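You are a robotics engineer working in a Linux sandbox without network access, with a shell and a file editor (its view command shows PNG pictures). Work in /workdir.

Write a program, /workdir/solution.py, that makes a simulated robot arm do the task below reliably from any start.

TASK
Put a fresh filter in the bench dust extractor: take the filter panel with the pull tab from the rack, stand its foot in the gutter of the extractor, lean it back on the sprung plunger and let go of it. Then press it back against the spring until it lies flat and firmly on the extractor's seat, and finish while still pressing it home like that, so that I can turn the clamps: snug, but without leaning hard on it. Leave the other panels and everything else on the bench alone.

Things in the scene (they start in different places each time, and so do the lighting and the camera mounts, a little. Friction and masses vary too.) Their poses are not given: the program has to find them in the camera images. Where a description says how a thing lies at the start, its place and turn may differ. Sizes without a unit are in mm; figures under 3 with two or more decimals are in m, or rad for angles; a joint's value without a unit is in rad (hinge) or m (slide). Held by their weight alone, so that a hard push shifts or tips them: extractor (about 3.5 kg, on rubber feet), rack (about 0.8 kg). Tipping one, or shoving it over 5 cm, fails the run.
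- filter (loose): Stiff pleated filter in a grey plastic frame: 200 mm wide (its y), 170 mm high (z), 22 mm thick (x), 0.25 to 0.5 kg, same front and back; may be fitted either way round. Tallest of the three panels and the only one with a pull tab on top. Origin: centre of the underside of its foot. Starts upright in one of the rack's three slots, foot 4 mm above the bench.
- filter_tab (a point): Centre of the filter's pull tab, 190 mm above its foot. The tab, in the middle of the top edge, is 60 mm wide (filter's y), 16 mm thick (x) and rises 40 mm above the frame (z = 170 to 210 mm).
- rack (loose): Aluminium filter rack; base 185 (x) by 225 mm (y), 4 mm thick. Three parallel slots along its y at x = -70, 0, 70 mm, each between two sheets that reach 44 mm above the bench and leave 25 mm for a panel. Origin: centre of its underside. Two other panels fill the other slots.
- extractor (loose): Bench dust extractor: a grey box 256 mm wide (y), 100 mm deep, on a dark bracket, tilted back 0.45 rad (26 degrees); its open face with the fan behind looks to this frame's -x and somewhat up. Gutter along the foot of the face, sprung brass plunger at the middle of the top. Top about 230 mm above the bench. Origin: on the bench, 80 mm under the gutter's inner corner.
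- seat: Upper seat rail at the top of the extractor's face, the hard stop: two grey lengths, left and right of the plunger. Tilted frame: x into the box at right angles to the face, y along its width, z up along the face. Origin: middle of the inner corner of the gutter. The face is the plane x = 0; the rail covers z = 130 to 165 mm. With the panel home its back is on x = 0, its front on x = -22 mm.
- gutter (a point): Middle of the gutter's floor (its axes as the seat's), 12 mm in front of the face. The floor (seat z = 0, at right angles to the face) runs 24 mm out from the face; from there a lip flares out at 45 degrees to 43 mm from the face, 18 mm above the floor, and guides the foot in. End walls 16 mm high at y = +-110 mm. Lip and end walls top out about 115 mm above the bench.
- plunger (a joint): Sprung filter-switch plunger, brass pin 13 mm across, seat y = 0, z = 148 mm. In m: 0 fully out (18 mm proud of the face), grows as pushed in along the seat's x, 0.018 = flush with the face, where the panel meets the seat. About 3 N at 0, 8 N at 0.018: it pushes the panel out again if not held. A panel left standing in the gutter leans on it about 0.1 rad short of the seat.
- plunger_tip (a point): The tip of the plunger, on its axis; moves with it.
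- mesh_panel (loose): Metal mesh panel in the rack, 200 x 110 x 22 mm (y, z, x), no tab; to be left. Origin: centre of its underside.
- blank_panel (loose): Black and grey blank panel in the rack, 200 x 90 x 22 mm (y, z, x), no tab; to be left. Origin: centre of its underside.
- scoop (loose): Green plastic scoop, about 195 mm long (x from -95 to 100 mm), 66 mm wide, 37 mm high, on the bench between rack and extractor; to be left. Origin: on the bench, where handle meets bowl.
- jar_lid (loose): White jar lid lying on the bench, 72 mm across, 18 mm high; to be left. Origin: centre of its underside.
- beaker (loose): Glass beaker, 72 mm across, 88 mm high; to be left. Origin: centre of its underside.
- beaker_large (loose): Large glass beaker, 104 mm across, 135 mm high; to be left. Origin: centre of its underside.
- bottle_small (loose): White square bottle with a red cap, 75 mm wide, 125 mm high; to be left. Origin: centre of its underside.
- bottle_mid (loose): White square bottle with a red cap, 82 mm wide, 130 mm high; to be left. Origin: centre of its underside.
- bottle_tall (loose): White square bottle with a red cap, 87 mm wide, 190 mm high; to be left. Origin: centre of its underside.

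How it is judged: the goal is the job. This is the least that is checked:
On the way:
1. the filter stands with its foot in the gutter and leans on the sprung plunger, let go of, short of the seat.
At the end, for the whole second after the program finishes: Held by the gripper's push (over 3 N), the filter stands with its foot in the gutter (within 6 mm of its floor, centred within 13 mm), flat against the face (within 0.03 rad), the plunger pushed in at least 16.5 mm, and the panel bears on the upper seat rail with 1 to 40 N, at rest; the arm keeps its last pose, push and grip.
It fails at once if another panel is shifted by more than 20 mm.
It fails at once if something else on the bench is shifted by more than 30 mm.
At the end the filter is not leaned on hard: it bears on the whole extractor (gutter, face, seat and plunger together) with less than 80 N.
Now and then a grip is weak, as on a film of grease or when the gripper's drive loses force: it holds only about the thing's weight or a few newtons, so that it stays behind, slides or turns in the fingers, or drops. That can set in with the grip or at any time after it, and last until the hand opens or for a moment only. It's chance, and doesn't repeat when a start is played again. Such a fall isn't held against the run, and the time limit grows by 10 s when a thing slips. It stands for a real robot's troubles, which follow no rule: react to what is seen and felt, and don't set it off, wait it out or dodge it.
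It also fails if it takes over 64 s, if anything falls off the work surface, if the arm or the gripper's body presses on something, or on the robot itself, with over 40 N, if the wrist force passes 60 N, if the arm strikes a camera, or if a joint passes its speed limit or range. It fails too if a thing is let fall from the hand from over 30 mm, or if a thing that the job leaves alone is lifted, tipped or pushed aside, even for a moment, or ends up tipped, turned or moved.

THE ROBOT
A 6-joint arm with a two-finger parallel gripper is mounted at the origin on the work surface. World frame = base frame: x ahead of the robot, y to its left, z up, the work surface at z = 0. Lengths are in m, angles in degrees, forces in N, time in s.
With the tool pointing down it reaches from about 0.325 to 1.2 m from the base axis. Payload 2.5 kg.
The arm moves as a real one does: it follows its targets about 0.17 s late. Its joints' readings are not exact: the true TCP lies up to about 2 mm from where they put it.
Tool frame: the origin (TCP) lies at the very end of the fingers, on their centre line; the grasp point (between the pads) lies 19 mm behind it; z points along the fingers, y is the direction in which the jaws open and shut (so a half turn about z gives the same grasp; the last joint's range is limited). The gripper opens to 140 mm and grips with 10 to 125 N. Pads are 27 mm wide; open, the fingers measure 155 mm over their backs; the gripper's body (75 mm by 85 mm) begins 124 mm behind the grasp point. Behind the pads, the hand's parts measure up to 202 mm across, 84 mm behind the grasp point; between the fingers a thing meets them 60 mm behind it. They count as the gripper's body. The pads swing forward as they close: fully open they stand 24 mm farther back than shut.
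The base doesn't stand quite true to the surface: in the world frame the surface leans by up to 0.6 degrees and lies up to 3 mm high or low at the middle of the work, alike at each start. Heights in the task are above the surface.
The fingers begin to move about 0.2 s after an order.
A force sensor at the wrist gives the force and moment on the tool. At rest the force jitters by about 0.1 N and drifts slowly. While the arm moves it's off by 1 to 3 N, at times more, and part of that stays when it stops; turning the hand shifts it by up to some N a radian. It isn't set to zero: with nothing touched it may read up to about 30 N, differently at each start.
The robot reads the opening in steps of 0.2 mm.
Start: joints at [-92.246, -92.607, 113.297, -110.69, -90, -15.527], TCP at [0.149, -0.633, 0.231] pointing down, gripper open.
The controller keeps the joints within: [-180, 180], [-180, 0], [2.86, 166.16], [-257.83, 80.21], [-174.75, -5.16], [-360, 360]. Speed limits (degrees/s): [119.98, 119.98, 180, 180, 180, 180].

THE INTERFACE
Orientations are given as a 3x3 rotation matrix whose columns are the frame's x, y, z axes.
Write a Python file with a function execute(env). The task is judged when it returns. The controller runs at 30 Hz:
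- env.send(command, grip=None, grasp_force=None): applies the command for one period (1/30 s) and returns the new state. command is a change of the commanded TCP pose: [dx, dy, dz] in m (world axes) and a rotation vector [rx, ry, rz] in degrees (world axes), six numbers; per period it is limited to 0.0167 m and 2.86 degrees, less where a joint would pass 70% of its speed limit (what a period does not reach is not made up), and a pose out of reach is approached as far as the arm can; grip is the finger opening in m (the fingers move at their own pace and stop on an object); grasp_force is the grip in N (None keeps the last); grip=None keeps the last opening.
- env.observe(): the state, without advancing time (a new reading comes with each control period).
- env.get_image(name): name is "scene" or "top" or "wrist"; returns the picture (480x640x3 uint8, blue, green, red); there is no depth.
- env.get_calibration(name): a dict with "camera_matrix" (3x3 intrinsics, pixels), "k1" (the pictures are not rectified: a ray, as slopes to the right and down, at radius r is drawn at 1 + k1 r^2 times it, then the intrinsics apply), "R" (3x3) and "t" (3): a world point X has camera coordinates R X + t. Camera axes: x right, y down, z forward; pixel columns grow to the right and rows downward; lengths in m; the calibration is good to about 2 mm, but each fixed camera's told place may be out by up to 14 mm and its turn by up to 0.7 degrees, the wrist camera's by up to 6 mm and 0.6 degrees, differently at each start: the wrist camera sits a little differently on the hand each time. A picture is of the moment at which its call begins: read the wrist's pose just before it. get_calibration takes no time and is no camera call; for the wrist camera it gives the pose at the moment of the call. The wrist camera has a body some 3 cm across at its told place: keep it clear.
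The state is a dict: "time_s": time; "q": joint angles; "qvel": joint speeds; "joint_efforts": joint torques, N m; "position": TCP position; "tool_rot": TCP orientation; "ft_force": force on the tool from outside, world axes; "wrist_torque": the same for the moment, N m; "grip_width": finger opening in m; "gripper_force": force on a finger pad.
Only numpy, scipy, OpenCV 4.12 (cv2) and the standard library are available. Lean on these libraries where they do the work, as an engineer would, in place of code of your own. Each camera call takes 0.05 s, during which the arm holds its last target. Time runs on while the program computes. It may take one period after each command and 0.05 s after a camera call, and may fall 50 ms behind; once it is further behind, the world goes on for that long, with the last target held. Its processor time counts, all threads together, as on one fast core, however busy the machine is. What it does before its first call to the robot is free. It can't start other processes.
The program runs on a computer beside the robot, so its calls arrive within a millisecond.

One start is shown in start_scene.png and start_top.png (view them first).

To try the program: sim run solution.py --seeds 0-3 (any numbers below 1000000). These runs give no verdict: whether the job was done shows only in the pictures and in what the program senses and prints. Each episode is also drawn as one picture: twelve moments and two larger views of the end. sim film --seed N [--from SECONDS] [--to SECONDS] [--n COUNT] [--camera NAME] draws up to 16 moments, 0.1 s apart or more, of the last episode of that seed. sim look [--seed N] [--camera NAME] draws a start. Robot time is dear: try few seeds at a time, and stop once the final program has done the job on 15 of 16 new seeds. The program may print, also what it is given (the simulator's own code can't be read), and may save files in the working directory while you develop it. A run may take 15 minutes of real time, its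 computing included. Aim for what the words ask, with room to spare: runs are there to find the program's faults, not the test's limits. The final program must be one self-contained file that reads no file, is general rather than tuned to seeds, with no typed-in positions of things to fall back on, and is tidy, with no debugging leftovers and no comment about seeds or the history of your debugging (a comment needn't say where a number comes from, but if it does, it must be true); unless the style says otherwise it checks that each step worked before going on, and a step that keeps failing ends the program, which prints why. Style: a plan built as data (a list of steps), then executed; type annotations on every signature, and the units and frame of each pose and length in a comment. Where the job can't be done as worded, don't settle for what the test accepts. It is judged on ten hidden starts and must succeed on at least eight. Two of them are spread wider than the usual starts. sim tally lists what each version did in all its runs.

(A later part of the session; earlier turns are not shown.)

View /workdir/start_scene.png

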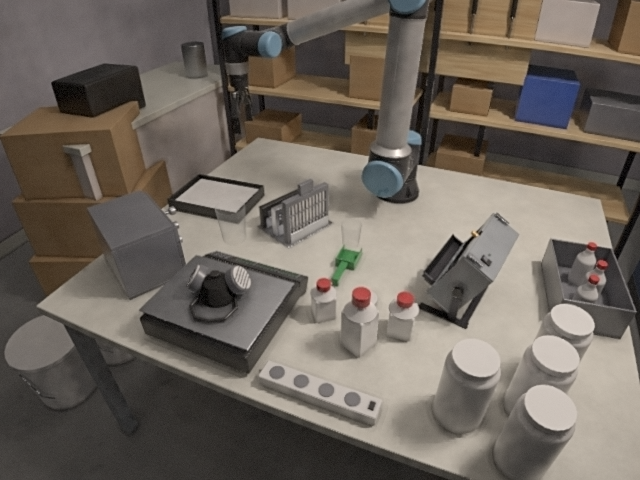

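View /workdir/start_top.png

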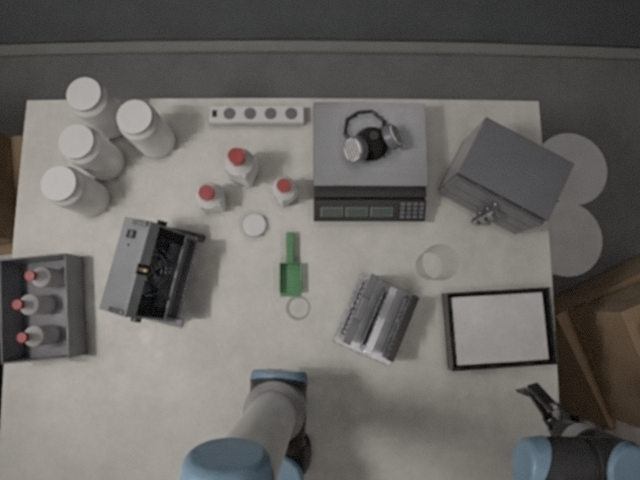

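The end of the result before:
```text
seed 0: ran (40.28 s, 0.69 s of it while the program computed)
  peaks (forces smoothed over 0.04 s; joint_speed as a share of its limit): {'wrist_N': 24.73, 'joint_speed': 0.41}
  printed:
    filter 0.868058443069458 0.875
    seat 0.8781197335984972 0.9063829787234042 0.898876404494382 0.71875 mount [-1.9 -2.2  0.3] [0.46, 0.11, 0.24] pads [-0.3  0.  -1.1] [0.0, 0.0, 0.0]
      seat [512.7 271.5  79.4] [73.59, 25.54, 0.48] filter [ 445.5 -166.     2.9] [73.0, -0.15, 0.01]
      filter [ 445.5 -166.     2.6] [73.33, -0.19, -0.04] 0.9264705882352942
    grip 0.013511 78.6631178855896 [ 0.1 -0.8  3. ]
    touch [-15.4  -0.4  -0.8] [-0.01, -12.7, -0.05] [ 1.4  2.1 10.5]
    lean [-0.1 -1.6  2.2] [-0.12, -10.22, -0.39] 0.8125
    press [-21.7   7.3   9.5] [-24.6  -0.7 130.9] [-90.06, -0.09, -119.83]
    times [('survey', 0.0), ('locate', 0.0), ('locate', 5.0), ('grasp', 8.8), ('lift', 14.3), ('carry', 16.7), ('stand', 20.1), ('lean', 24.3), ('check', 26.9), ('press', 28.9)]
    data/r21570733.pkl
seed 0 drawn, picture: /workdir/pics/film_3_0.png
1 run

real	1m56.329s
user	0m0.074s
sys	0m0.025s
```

View /workdir/pics/film_3_0.png

```bash
cd /workdir; cat > dev/v.py <<'E'
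import sys,pickle,cv2,numpy as np
np.set_printoptions(precision=1,suppress=True,linewidth=170)
L=pickle.load(open(sys.argv[1],'rb'));a=int(sys.argv[2]) if len(sys.argv)>2 else 0
im=[cv2.putText(x[3].copy(),f"{i} {x[1]['time_s']:.1f}",(5,20),0,.7,(0,255,255),2) for i,x in enumerate(L['im'])][a:a+12]
while len(im)%3: im.append(im[0]*0)
cv2.imwrite('m.png',np.vstack([np.hstack(im[i:i+3]) for i in range(0,len(im),3)]))
E
cat > dev/f.py <<'E'
import sys,pickle,numpy as np
np.set_printoptions(precision=1,suppress=True,linewidth=170,floatmode='fixed')
L=pickle.load(open(sys.argv[1],'rb'));a,b,k=float(sys.argv[2]),float(sys.argv[3]),int(sys.argv[4]);S=L['mk'][-1][2];f0=None
for s,c,g in L['st'][::k]:
    if a<=s['time_s']<=b:
        if f0 is None:f0=s['ft_force'];t0=s['wrist_torque']
        print(f"{s['time_s']:.2f}",(s['position']-S[:3,3])@S[:3,:3]*1000,(s['ft_force']-f0)@S[:3,:3],'w',(s['ft_force']-f0)[2].round(1),(s['wrist_torque']-t0)@S[:3,:3]*10,f"{s['grip_width']*1000:.1f} {s['gripper_force']:.0f}")
E
python3 dev/v.py data/r21570733.pkl 5; python3 dev/f.py data/r21570733.pkl 12.5 27 4; echo;python3 dev/f.py data/r21570733.pkl 30.5 41 4
```

View /workdir/m.png

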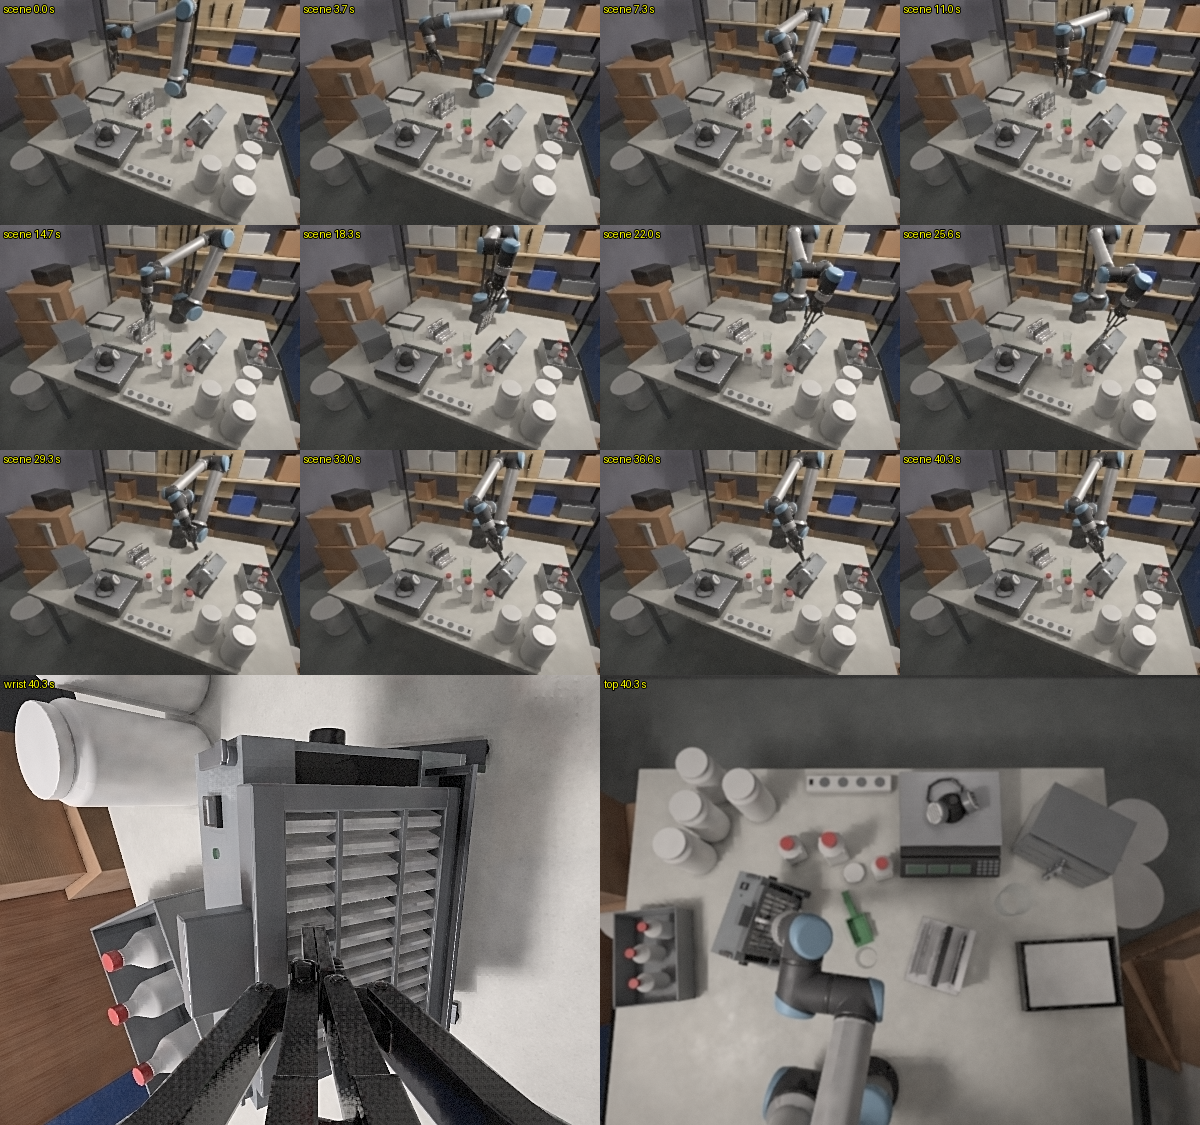

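```text
12.62 [-479.6  -59.4  -14.8] [0.0 0.0 0.0] w 0.0 [0.0 0.0 0.0] 40.1 0
12.76 [-473.7  -59.5  -27.2] [-0.3  0.2 -0.1] w 0.0 [-0.1 -0.2 -0.0] 40.1 0
12.89 [-467.1  -59.6  -41.1] [-0.2  0.1 -0.7] w -0.6 [-0.0 -0.2 -0.0] 40.1 0
13.03 [-460.2  -59.7  -55.5] [-0.6 -0.9 -0.9] w -0.5 [-0.1 -0.1 -0.0] 40.1 0
13.16 [-453.5  -59.7  -69.4] [ 0.0 -0.7 -0.1] w -0.1 [-0.0 -0.0  0.0] 40.1 0
13.29 [-447.6  -59.8  -81.6] [ 0.5 -0.5 -1.2] w -1.3 [ 0.0 -0.1 -0.0] 40.1 0
13.43 [-443.1  -59.7  -91.2] [ 0.6 -0.3  0.0] w -0.2 [ 0.1 -0.1 -0.0] 40.1 0
13.56 [-440.2  -59.7  -96.9] [ 0.4 -0.1 -0.9] w -0.9 [ 0.0 -0.0  0.0] 40.1 0
13.69 [-439.4  -59.8  -98.8] [ 0.2 -0.3 -0.4] w -0.5 [-0.1 -0.1 -0.0] 40.1 0
13.88 [-439.1  -59.8  -99.3] [ 0.1 -0.2 -0.4] w -0.4 [-0.0 -0.1 -0.1] 40.1 0
14.01 [-439.2  -59.8  -99.3] [ 0.1 -0.2 -0.4] w -0.4 [-0.1  0.0 -0.0] 40.1 0
14.14 [-439.2  -59.8  -99.3] [-6.6  0.2 -2.1] w 0.9 [ 0.8 14.5  0.1] 17.6 1
14.28 [-439.4  -60.1  -99.1] [-1.7 -0.7  1.9] w 2.4 [-0.9  2.7 -0.6] 13.5 79
14.46 [-439.3  -59.9  -99.0] [ 1.3 -0.4 -3.4] w -3.7 [-0.1  0.5 -0.1] 13.5 78
14.59 [-440.5  -59.4  -96.0] [ 1.9 -0.4 -3.8] w -4.2 [-0.1  0.0  0.1] 13.5 78
14.72 [-444.1  -59.5  -88.7] [ 0.9 -0.3 -3.5] w -3.5 [-0.1 -0.0 -0.0] 13.5 78
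14.86 [-448.1  -59.5  -80.3] [ 1.1  0.1 -3.7] w -3.8 [-0.2  0.1 -0.0] 13.5 78
14.99 [-450.9  -59.5  -74.6] [ 1.1 -0.0 -2.8] w -3.0 [-0.1 -0.1 -0.2] 13.5 78
15.12 [-451.7  -59.5  -72.9] [ 1.3 -0.0 -3.1] w -3.3 [-0.1 -0.0  0.0] 13.5 78
15.31 [-451.8  -59.4  -72.5] [ 1.4 -0.1 -3.3] w -3.5 [-0.0 -0.0 -0.1] 13.5 78
15.44 [-452.4  -59.2  -71.2] [ 1.8 -0.5 -4.1] w -4.5 [-0.2  0.0 -0.2] 13.5 78
15.57 [-457.0  -59.1  -61.5] [ 1.2 -0.2 -4.6] w -4.6 [-0.1  0.0 -0.2] 13.5 78
15.71 [-466.8  -59.2  -41.3] [ 1.4 -1.1 -3.3] w -3.6 [-0.1  0.0 -0.0] 13.5 78
15.84 [-480.2  -59.2  -13.5] [ 2.5 -0.9 -3.4] w -4.2 [-0.1  0.0 -0.1] 13.5 78
15.97 [-495.2  -59.2   17.6] [ 2.0 -0.3 -3.4] w -3.9 [-0.1 -0.0 -0.0] 13.5 78
16.11 [-509.5  -59.0   47.5] [ 0.8 -0.6 -1.8] w -2.0 [-0.1  0.1 -0.0] 13.5 78
16.24 [-520.9  -58.7   71.5] [ 0.8 -1.1 -2.7] w -2.8 [-0.0  0.0 -0.1] 13.5 78
16.38 [-527.4  -58.5   85.1] [ 0.2 -0.1 -2.5] w -2.3 [-0.0 -0.1 -0.1] 13.5 78
16.51 [-529.1  -58.2   88.9] [ 1.5 -0.3 -2.8] w -3.2 [-0.1 -0.1 -0.0] 13.5 78
16.64 [-529.4  -58.1   89.7] [ 1.5 -0.3 -3.1] w -3.4 [-0.1 -0.1 -0.0] 13.5 78
16.82 [-529.3  -58.1   89.9] [ 1.3 -0.3 -3.2] w -3.5 [-0.1  0.6 -0.0] 13.5 78
16.96 [-526.5  -57.7   91.2] [ 0.2 -0.4 -3.9] w -3.6 [-0.2  1.7 -0.1] 13.5 78
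17.09 [-516.8  -56.4   95.6] [ 0.0 -0.8 -3.2] w -2.9 [-0.2  1.6 -0.1] 13.5 78
17.23 [-499.8  -54.2  103.5] [ 0.7 -0.8 -4.2] w -4.1 [-0.3  1.0 -0.2] 13.5 78
17.36 [-476.1  -51.2  114.4] [ 0.2 -0.0 -4.2] w -3.9 [-0.3  0.2 -0.1] 13.5 78
17.49 [-446.9  -47.4  127.7] [ 2.1 -0.6 -4.2] w -4.7 [-0.2 -0.7 -0.2] 13.5 78
17.62 [-413.5  -43.0  143.2] [ 3.1 -0.3 -3.8] w -4.8 [-0.1 -1.7 -0.1] 13.5 78
17.76 [-376.9  -38.1  160.0] [ 1.1  0.4 -4.5] w -4.6 [-0.2 -2.9 -0.2] 13.5 78
17.89 [-338.5  -33.0  177.7] [ 3.1 -0.4 -2.5] w -3.6 [-0.2 -4.2 -0.2] 13.5 78
18.02 [-299.4  -27.7  195.7] [ 1.3  1.2 -4.4] w -4.5 [-0.1 -5.2 -0.1] 13.5 78
18.16 [-260.8  -22.4  213.6] [ 1.3  0.2 -4.6] w -4.7 [-0.1 -6.5 -0.0] 13.5 78
18.29 [-223.7  -17.2  230.6] [ 1.2 -1.0 -2.8] w -3.0 [ 0.0 -7.6 -0.1] 13.5 78
18.43 [-189.5  -12.5  246.3] [ 1.7  1.0 -2.3] w -2.8 [-0.1 -8.6 -0.0] 13.5 78
18.56 [-159.3   -8.2  260.1] [ 1.0  1.3 -1.6] w -1.8 [-0.0 -9.5 -0.0] 13.5 78
18.69 [-134.4   -4.6  271.5] [ 2.5  0.0 -3.3] w -4.0 [ -0.0 -10.3  -0.1] 13.5 78
18.82 [-115.9   -2.0  279.9] [ 3.7  0.6 -2.3] w -3.7 [ -0.1 -11.1  -0.0] 13.5 78
18.96 [-105.2   -0.4  284.8] [ 2.7 -0.1 -2.7] w -3.6 [  0.0 -11.4  -0.0] 13.5 78
19.09 [-100.6    0.1  284.5] [ 1.1 -0.1 -3.0] w -3.2 [-0.2 -9.8 -0.1] 13.5 78
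19.23 [-95.8   0.1 276.7] [ 0.9  0.5 -2.0] w -2.2 [-0.2 -9.4 -0.1] 13.5 78
19.36 [-89.0   0.0 262.7] [ 1.4 -0.2 -4.6] w -4.7 [-0.2 -9.5 -0.1] 13.5 78
19.49 [-81.4  -0.1 246.8] [ 1.5 -0.6 -3.8] w -4.0 [-0.1 -9.7 -0.1] 13.5 78
19.62 [-75.0  -0.1 233.2] [ 2.3 -0.1 -3.9] w -4.5 [ -0.2 -10.0  -0.2] 13.5 78
19.76 [-71.7  -0.0 226.3] [ 1.5 -0.1 -4.0] w -4.2 [ -0.2 -10.0  -0.0] 13.5 78
19.89 [-70.9  -0.1 224.5] [ 1.4 -0.1 -3.6] w -3.8 [-0.1 -9.7 -0.2] 13.5 78
20.18 [-70.6  -0.1 224.2] [ 1.4 -0.4 -3.1] w -3.4 [-0.1 -9.6 -0.2] 13.5 78
20.31 [-70.3  -0.2 223.2] [ 1.6 -0.3 -3.0] w -3.3 [-0.2 -9.4 -0.1] 13.5 78
20.44 [-68.5  -0.2 218.8] [ 1.5 -0.1 -2.5] w -2.9 [-0.2 -9.5 -0.1] 13.5 78
20.57 [-65.6  -0.2 211.0] [ 1.3 -0.4 -3.1] w -3.4 [-0.1 -9.4 -0.1] 13.5 78
20.71 [-62.0  -0.2 201.6] [ 1.7 -0.5 -4.1] w -4.5 [-0.2 -9.6 -0.1] 13.5 78
20.84 [-58.5  -0.1 192.4] [ 1.4 -0.2 -3.4] w -3.7 [-0.2 -9.7 -0.2] 13.5 78
20.98 [-56.0  -0.1 185.7] [ 1.5 -0.8 -4.2] w -4.5 [-0.2 -9.8 -0.0] 13.5 78
21.11 [-55.0  -0.1 182.9] [ 1.5 -0.6 -3.3] w -3.6 [-0.1 -9.7 -0.1] 13.5 78
21.24 [-54.7  -0.1 182.3] [ 1.4 -0.3 -3.2] w -3.5 [-0.2 -9.6 -0.2] 13.5 78
21.38 [-54.7  -0.1 182.2] [ 1.3 -0.2 -3.2] w -3.4 [-0.1 -9.7 -0.2] 13.5 78
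21.51 [-54.7  -0.1 182.2] [ 1.5 -0.1 -3.2] w -3.6 [-0.1 -9.7 -0.1] 13.5 78
21.64 [-54.6  -0.1 181.9] [ 1.6 -0.2 -3.2] w -3.6 [-0.2 -9.7 -0.1] 13.5 78
21.77 [-54.6  -0.2 181.3] [ 1.6 -0.3 -3.2] w -3.6 [-0.2 -9.7 -0.0] 13.5 78
21.91 [-54.6  -0.1 180.6] [ 1.3 -0.3 -3.0] w -3.3 [-0.1 -9.7 -0.0] 13.5 78
22.04 [-54.6  -0.1 180.0] [ 1.4 -0.2 -3.2] w -3.5 [-0.1 -9.7 -0.1] 13.5 78
22.18 [-54.6  -0.1 179.3] [ 1.4 -0.2 -3.4] w -3.7 [-0.1 -9.5 -0.1] 13.5 78
22.31 [-54.6  -0.1 178.6] [ 1.6 -0.3 -3.3] w -3.6 [-0.2 -9.6 -0.1] 13.5 78
22.44 [-54.6  -0.2 178.0] [ 1.6 -0.2 -3.3] w -3.7 [-0.2 -9.7 -0.1] 13.5 78
22.57 [-54.6  -0.1 177.3] [ 1.5 -0.1 -3.2] w -3.5 [-0.2 -9.6 -0.1] 13.5 78
22.71 [-54.6  -0.1 176.7] [ 1.5 -0.4 -3.3] w -3.6 [-0.1 -9.6 -0.1] 13.5 78
22.84 [-54.7  -0.1 176.0] [ 1.7 -0.5 -3.3] w -3.7 [-0.1 -9.5 -0.1] 13.5 78
22.98 [-54.6  -0.1 175.3] [ 1.7 -0.0 -3.1] w -3.5 [ -0.3 -10.7   0.1] 13.5 78
23.11 [-54.6  -0.1 174.7] [ 1.8 -0.1 -2.4] w -3.0 [ -0.5 -12.9   0.4] 13.5 78
23.24 [-54.5  -0.2 174.2] [ 2.1 -0.0 -1.8] w -2.5 [ -0.6 -15.3   0.5] 13.5 78
23.38 [-54.6  -0.2 173.6] [ 2.7 -0.1 -1.2] w -2.2 [ -0.7 -17.8   0.7] 13.5 78
23.51 [-54.5  -0.2 173.0] [ 3.2 -0.0 -0.4] w -1.7 [ -0.7 -20.7   0.7] 13.5 78
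23.64 [-54.4  -0.3 172.4] [ 3.4 -0.0  0.2] w -1.3 [ -0.6 -23.4   0.8] 13.5 78
23.77 [-54.4  -0.3 171.9] [ 3.7 -0.1  1.3] w -0.4 [ -0.8 -26.3   0.9] 13.5 78
23.91 [-54.3  -0.4 171.4] [3.7 0.2 2.4] w 0.5 [  1.4 -28.6   1.4] 13.5 79
24.04 [-54.3  -0.5 171.2] [2.9 1.9 6.8] w 4.9 [  6.0 -27.8   2.2] 13.5 79
24.18 [-54.3  -0.5 171.2] [2.8 2.0 7.3] w 5.4 [  6.7 -27.9   2.6] 13.5 79
24.36 [-54.3  -0.5 171.2] [2.8 2.1 7.4] w 5.4 [  6.9 -27.9   2.5] 13.5 79
24.49 [-54.1  -0.5 171.2] [2.7 2.2 7.3] w 5.4 [  7.6 -28.8   2.7] 13.5 79
24.62 [-53.1  -0.5 171.4] [2.9 2.3 7.5] w 5.5 [  8.3 -28.9   3.1] 13.5 79
24.76 [-50.9  -0.4 171.7] [3.0 2.8 6.4] w 4.5 [  8.0 -29.3   2.9] 13.5 79
24.89 [-47.9  -0.4 172.1] [3.7 2.1 5.7] w 3.6 [  7.2 -29.7   2.6] 13.5 79
25.02 [-44.5  -0.4 172.5] [3.9 1.4 3.6] w 1.6 [  5.6 -30.6   1.9] 13.5 79
25.16 [-41.2  -0.3 172.9] [3.8 1.0 2.1] w 0.3 [  3.6 -31.4   1.5] 13.5 79
25.29 [-38.6  -0.3 173.1] [4.6 0.4 0.5] w -1.5 [  1.7 -31.9   1.2] 13.5 78
25.43 [-37.1  -0.2 173.3] [ 4.9  0.3 -0.7] w -2.7 [  0.6 -32.2   1.0] 13.5 78
25.56 [-36.7  -0.2 173.3] [ 4.8  0.1 -0.9] w -2.9 [  0.2 -32.3   0.9] 13.5 78
25.74 [-36.6  -0.2 173.3] [ 4.7 -0.1 -0.9] w -2.9 [ -0.4 -32.7   0.8] 13.5 78
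25.88 [-36.7  -0.2 173.3] [-0.2 -0.4 -0.8] w -0.6 [-0.4 -8.9 -0.1] 19.5 0
26.01 [-37.0  -0.3 173.2] [-0.1 -0.3 -0.7] w -0.6 [-0.1 -9.2 -0.1] 44.9 0
26.14 [-37.0  -0.3 173.2] [ 0.0 -0.3 -0.6] w -0.6 [-0.2 -9.2 -0.1] 44.9 0
26.27 [-37.1  -0.2 174.2] [ 0.0  0.0 -1.4] w -1.3 [-0.0 -9.2 -0.0] 44.9 0
26.41 [-38.0  -0.2 181.4] [-0.1 -0.9 -1.6] w -1.4 [-0.0 -9.3 -0.1] 44.9 0
26.54 [-39.6  -0.3 195.7] [ 0.8 -0.5 -1.3] w -1.6 [-0.1 -9.2 -0.1] 44.9 0
26.68 [-41.6  -0.4 213.3] [ 0.8  0.3 -0.1] w -0.5 [ 0.0 -9.3 -0.0] 44.9 0
26.81 [-43.5  -0.4 229.4] [-0.2  0.4 -0.8] w -0.7 [-0.1 -9.3  0.0] 44.9 0
26.94 [-44.7  -0.4 239.2] [ 0.2 -0.1  0.2] w 0.1 [-0.1 -9.4 -0.1] 44.9 0

30.59 [-54.5  -0.0 130.0] [0.0 0.0 0.0] w 0.0 [0.0 0.0 0.0] 0.0 0
30.73 [-53.6  -0.0 130.0] [0.1 0.5 0.0] w 0.0 [-0.1  0.0  0.2] 0.0 0
30.86 [-52.6  -0.0 130.0] [0.1 0.4 0.2] w 0.1 [ 0.1 -0.2  0.1] 0.0 0
30.99 [-51.5  -0.0 130.0] [-0.1  0.3  0.3] w 0.3 [-0.1 -0.0  0.0] 0.0 0
31.12 [-50.5  -0.0 130.0] [-0.1  0.2  0.0] w 0.1 [ 0.0 -0.0  0.1] 0.0 0
31.26 [-49.4  -0.0 130.0] [ 0.4  0.2 -0.1] w -0.3 [-0.0  0.0  0.2] 0.0 0
31.39 [-48.3  -0.0 130.0] [-0.0  0.4  0.0] w 0.0 [0.0 0.0 0.0] 0.0 0
31.52 [-47.3  -0.0 130.0] [0.0 0.2 0.0] w 0.0 [-0.0 -0.0  0.2] 0.0 0
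31.66 [-46.2  -0.0 130.0] [0.2 0.2 0.0] w -0.0 [ 0.1 -0.1  0.2] 0.0 0
31.79 [-45.1  -0.0 130.0] [0.2 0.2 0.0] w -0.1 [-0.1 -0.0  0.0] 0.0 0
31.93 [-44.1  -0.0 130.0] [ 0.1  0.3 -0.2] w -0.2 [-0.1 -0.1  0.0] 0.0 0
32.06 [-43.0  -0.0 130.0] [0.2 0.3 0.3] w 0.2 [0.1 0.0 0.2] 0.0 0
32.19 [-41.9  -0.0 130.0] [-2.5  0.7  0.8] w 1.8 [0.8 1.8 1.6] -0.0 1
32.33 [-40.9  -0.1 130.1] [-2.8  1.1  1.0] w 2.1 [1.5 0.9 3.0] -0.0 1
32.46 [-39.9  -0.1 130.2] [-3.1  1.6  2.1] w 3.2 [ 2.0 -0.2  3.7] -0.0 1
32.59 [-38.8  -0.2 130.2] [-3.8  1.6  2.3] w 3.7 [ 2.5 -1.3  4.4] -0.0 2
32.73 [-37.7  -0.2 130.3] [-4.0  1.7  3.2] w 4.6 [ 2.7 -2.2  5.2] 0.0 2
32.86 [-36.7  -0.2 130.3] [-4.2  2.1  3.2] w 4.7 [ 3.1 -3.1  5.9] 0.0 2
32.99 [-35.6  -0.2 130.4] [-4.7  2.2  3.6] w 5.3 [ 3.4 -3.6  6.1] 0.0 2
33.12 [-34.6  -0.3 130.4] [-4.6  2.3  4.1] w 5.7 [ 3.6 -4.4  6.6] 0.0 2
33.26 [-34.0  -0.3 130.4] [-4.9  2.0  4.2] w 5.9 [ 3.5 -4.4  6.4] 0.0 2
33.39 [-33.7  -0.3 130.4] [-5.0  2.4  4.4] w 6.2 [ 3.7 -4.6  6.8] 0.0 2
33.52 [-33.4  -0.3 130.4] [-5.1  2.4  4.4] w 6.2 [ 3.8 -4.6  6.9] 0.0 3
33.66 [-33.1  -0.3 130.5] [-5.3  2.4  4.4] w 6.3 [ 3.8 -4.7  7.0] 0.0 3
33.79 [-32.9  -0.3 130.5] [-5.4  2.2  4.5] w 6.4 [ 3.7 -4.7  6.7] 0.0 3
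33.92 [-32.6  -0.3 130.5] [-5.4  2.3  4.7] w 6.6 [ 3.9 -4.9  6.9] 0.0 3
34.06 [-32.3  -0.3 130.5] [-5.6  2.3  4.7] w 6.6 [ 3.9 -4.9  7.1] 0.0 3
34.19 [-32.0  -0.3 130.5] [-5.6  2.5  4.6] w 6.6 [ 3.9 -5.0  7.2] 0.0 3
34.33 [-31.8  -0.3 130.5] [-5.6  2.5  4.6] w 6.6 [ 4.1 -5.0  7.3] 0.0 3
34.46 [-31.5  -0.3 130.5] [-5.8  2.4  4.8] w 6.8 [ 3.9 -5.0  7.1] 0.0 3
34.59 [-31.3  -0.3 130.5] [-6.0  2.5  4.8] w 6.9 [ 4.0 -5.0  7.2] 0.0 3
34.73 [-31.0  -0.3 130.5] [-5.9  2.4  5.1] w 7.2 [ 4.1 -5.2  7.3] 0.0 3
34.86 [-30.7  -0.3 130.5] [-5.8  2.4  5.1] w 7.2 [ 3.9 -5.1  7.0] 0.0 3
34.99 [-30.5  -0.3 130.5] [-6.0  2.4  4.9] w 7.0 [ 4.0 -5.2  7.3] 0.0 3
35.12 [-30.2  -0.3 130.5] [-6.2  2.3  5.0] w 7.2 [ 4.0 -5.2  7.3] 0.0 3
35.26 [-29.9  -0.3 130.5] [-6.4  2.3  5.1] w 7.4 [ 3.9 -5.2  7.2] 0.0 3
35.39 [-29.7  -0.3 130.6] [-6.3  2.5  5.1] w 7.3 [ 4.1 -5.2  7.3] 0.0 3
35.52 [-29.4  -0.4 130.6] [-6.5  2.4  5.2] w 7.6 [ 4.0 -5.3  7.4] 0.0 3
35.66 [-29.2  -0.4 130.6] [-6.4  2.4  5.2] w 7.5 [ 4.0 -5.1  7.2] 0.0 3
35.79 [-28.9  -0.4 130.6] [-6.5  2.5  5.3] w 7.6 [ 4.0 -5.2  7.5] 0.0 3
35.92 [-28.6  -0.4 130.6] [-6.7  2.7  5.3] w 7.7 [ 4.2 -5.2  7.5] 0.0 3
36.06 [-28.4  -0.4 130.6] [-6.8  2.5  5.5] w 7.9 [ 4.1 -5.1  7.2] 0.0 3
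36.19 [-28.1  -0.4 130.6] [-6.8  2.6  5.5] w 7.9 [ 4.0 -5.1  7.4] 0.0 3
36.33 [-27.8  -0.3 130.6] [-6.9  2.4  5.3] w 7.8 [ 4.0 -5.0  7.3] 0.0 3
36.46 [-27.6  -0.4 130.6] [-7.0  2.5  5.4] w 7.9 [ 4.0 -5.0  7.4] 0.0 3
36.59 [-27.3  -0.4 130.6] [-7.0  2.5  5.6] w 8.1 [ 3.9 -4.8  7.2] 0.0 4
36.73 [-27.0  -0.4 130.6] [-7.1  2.6  5.4] w 7.9 [ 4.0 -4.9  7.4] 0.0 4
36.86 [-26.8  -0.4 130.6] [-7.3  2.6  5.6] w 8.2 [ 4.1 -4.9  7.3] 0.0 4
36.99 [-26.5  -0.4 130.6] [-7.2  2.4  5.6] w 8.2 [ 4.1 -4.7  7.2] 0.0 4
37.12 [-26.3  -0.4 130.6] [-7.5  2.5  5.6] w 8.3 [ 3.9 -4.6  7.1] 0.0 4
37.26 [-26.0  -0.4 130.6] [-7.6  2.4  5.8] w 8.5 [ 4.0 -4.5  7.2] 0.0 4
37.39 [-25.7  -0.4 130.6] [-7.8  2.3  5.5] w 8.4 [ 3.9 -4.4  7.0] 0.0 4
37.52 [-25.5  -0.4 130.6] [-8.4  2.5  5.8] w 8.9 [ 4.3 -4.0  7.6] 0.0 4
37.66 [-25.3  -0.5 130.7] [-11.0   3.2   6.5] w 10.6 [ 5.2 -1.6  9.4] -0.0 5
37.79 [-25.0  -0.6 130.7] [-14.6   4.7   7.5] w 13.2 [ 7.8  1.8 14.1] -0.0 7
37.92 [-24.8  -0.6 130.8] [-18.4   6.1   8.5] w 15.7 [10.5  4.8 18.9] -0.0 9
38.06 [-24.7  -0.7 130.9] [-20.6   7.2   9.3] w 17.4 [12.3  6.8 21.9] -0.0 10
38.19 [-24.6  -0.7 130.9] [-21.5   7.4   9.5] w 17.9 [12.8  7.6 23.0] -0.0 11
38.33 [-24.6  -0.7 130.9] [-21.6   7.5   9.6] w 18.0 [12.9  7.6 23.1] -0.0 11
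38.46 [-24.6  -0.7 130.9] [-21.6   7.5   9.6] w 18.0 [12.9  7.7 23.1] -0.0 11
38.59 [-24.6  -0.7 130.9] [-21.7   7.4   9.6] w 18.0 [12.9  7.7 23.1] -0.0 11
38.73 [-24.6  -0.7 130.9] [-21.6   7.5   9.6] w 18.0 [12.9  7.6 23.2] -0.0 11
38.86 [-24.6  -0.7 130.8] [-21.7   7.6   9.6] w 18.0 [12.9  7.6 23.3] -0.0 11
```

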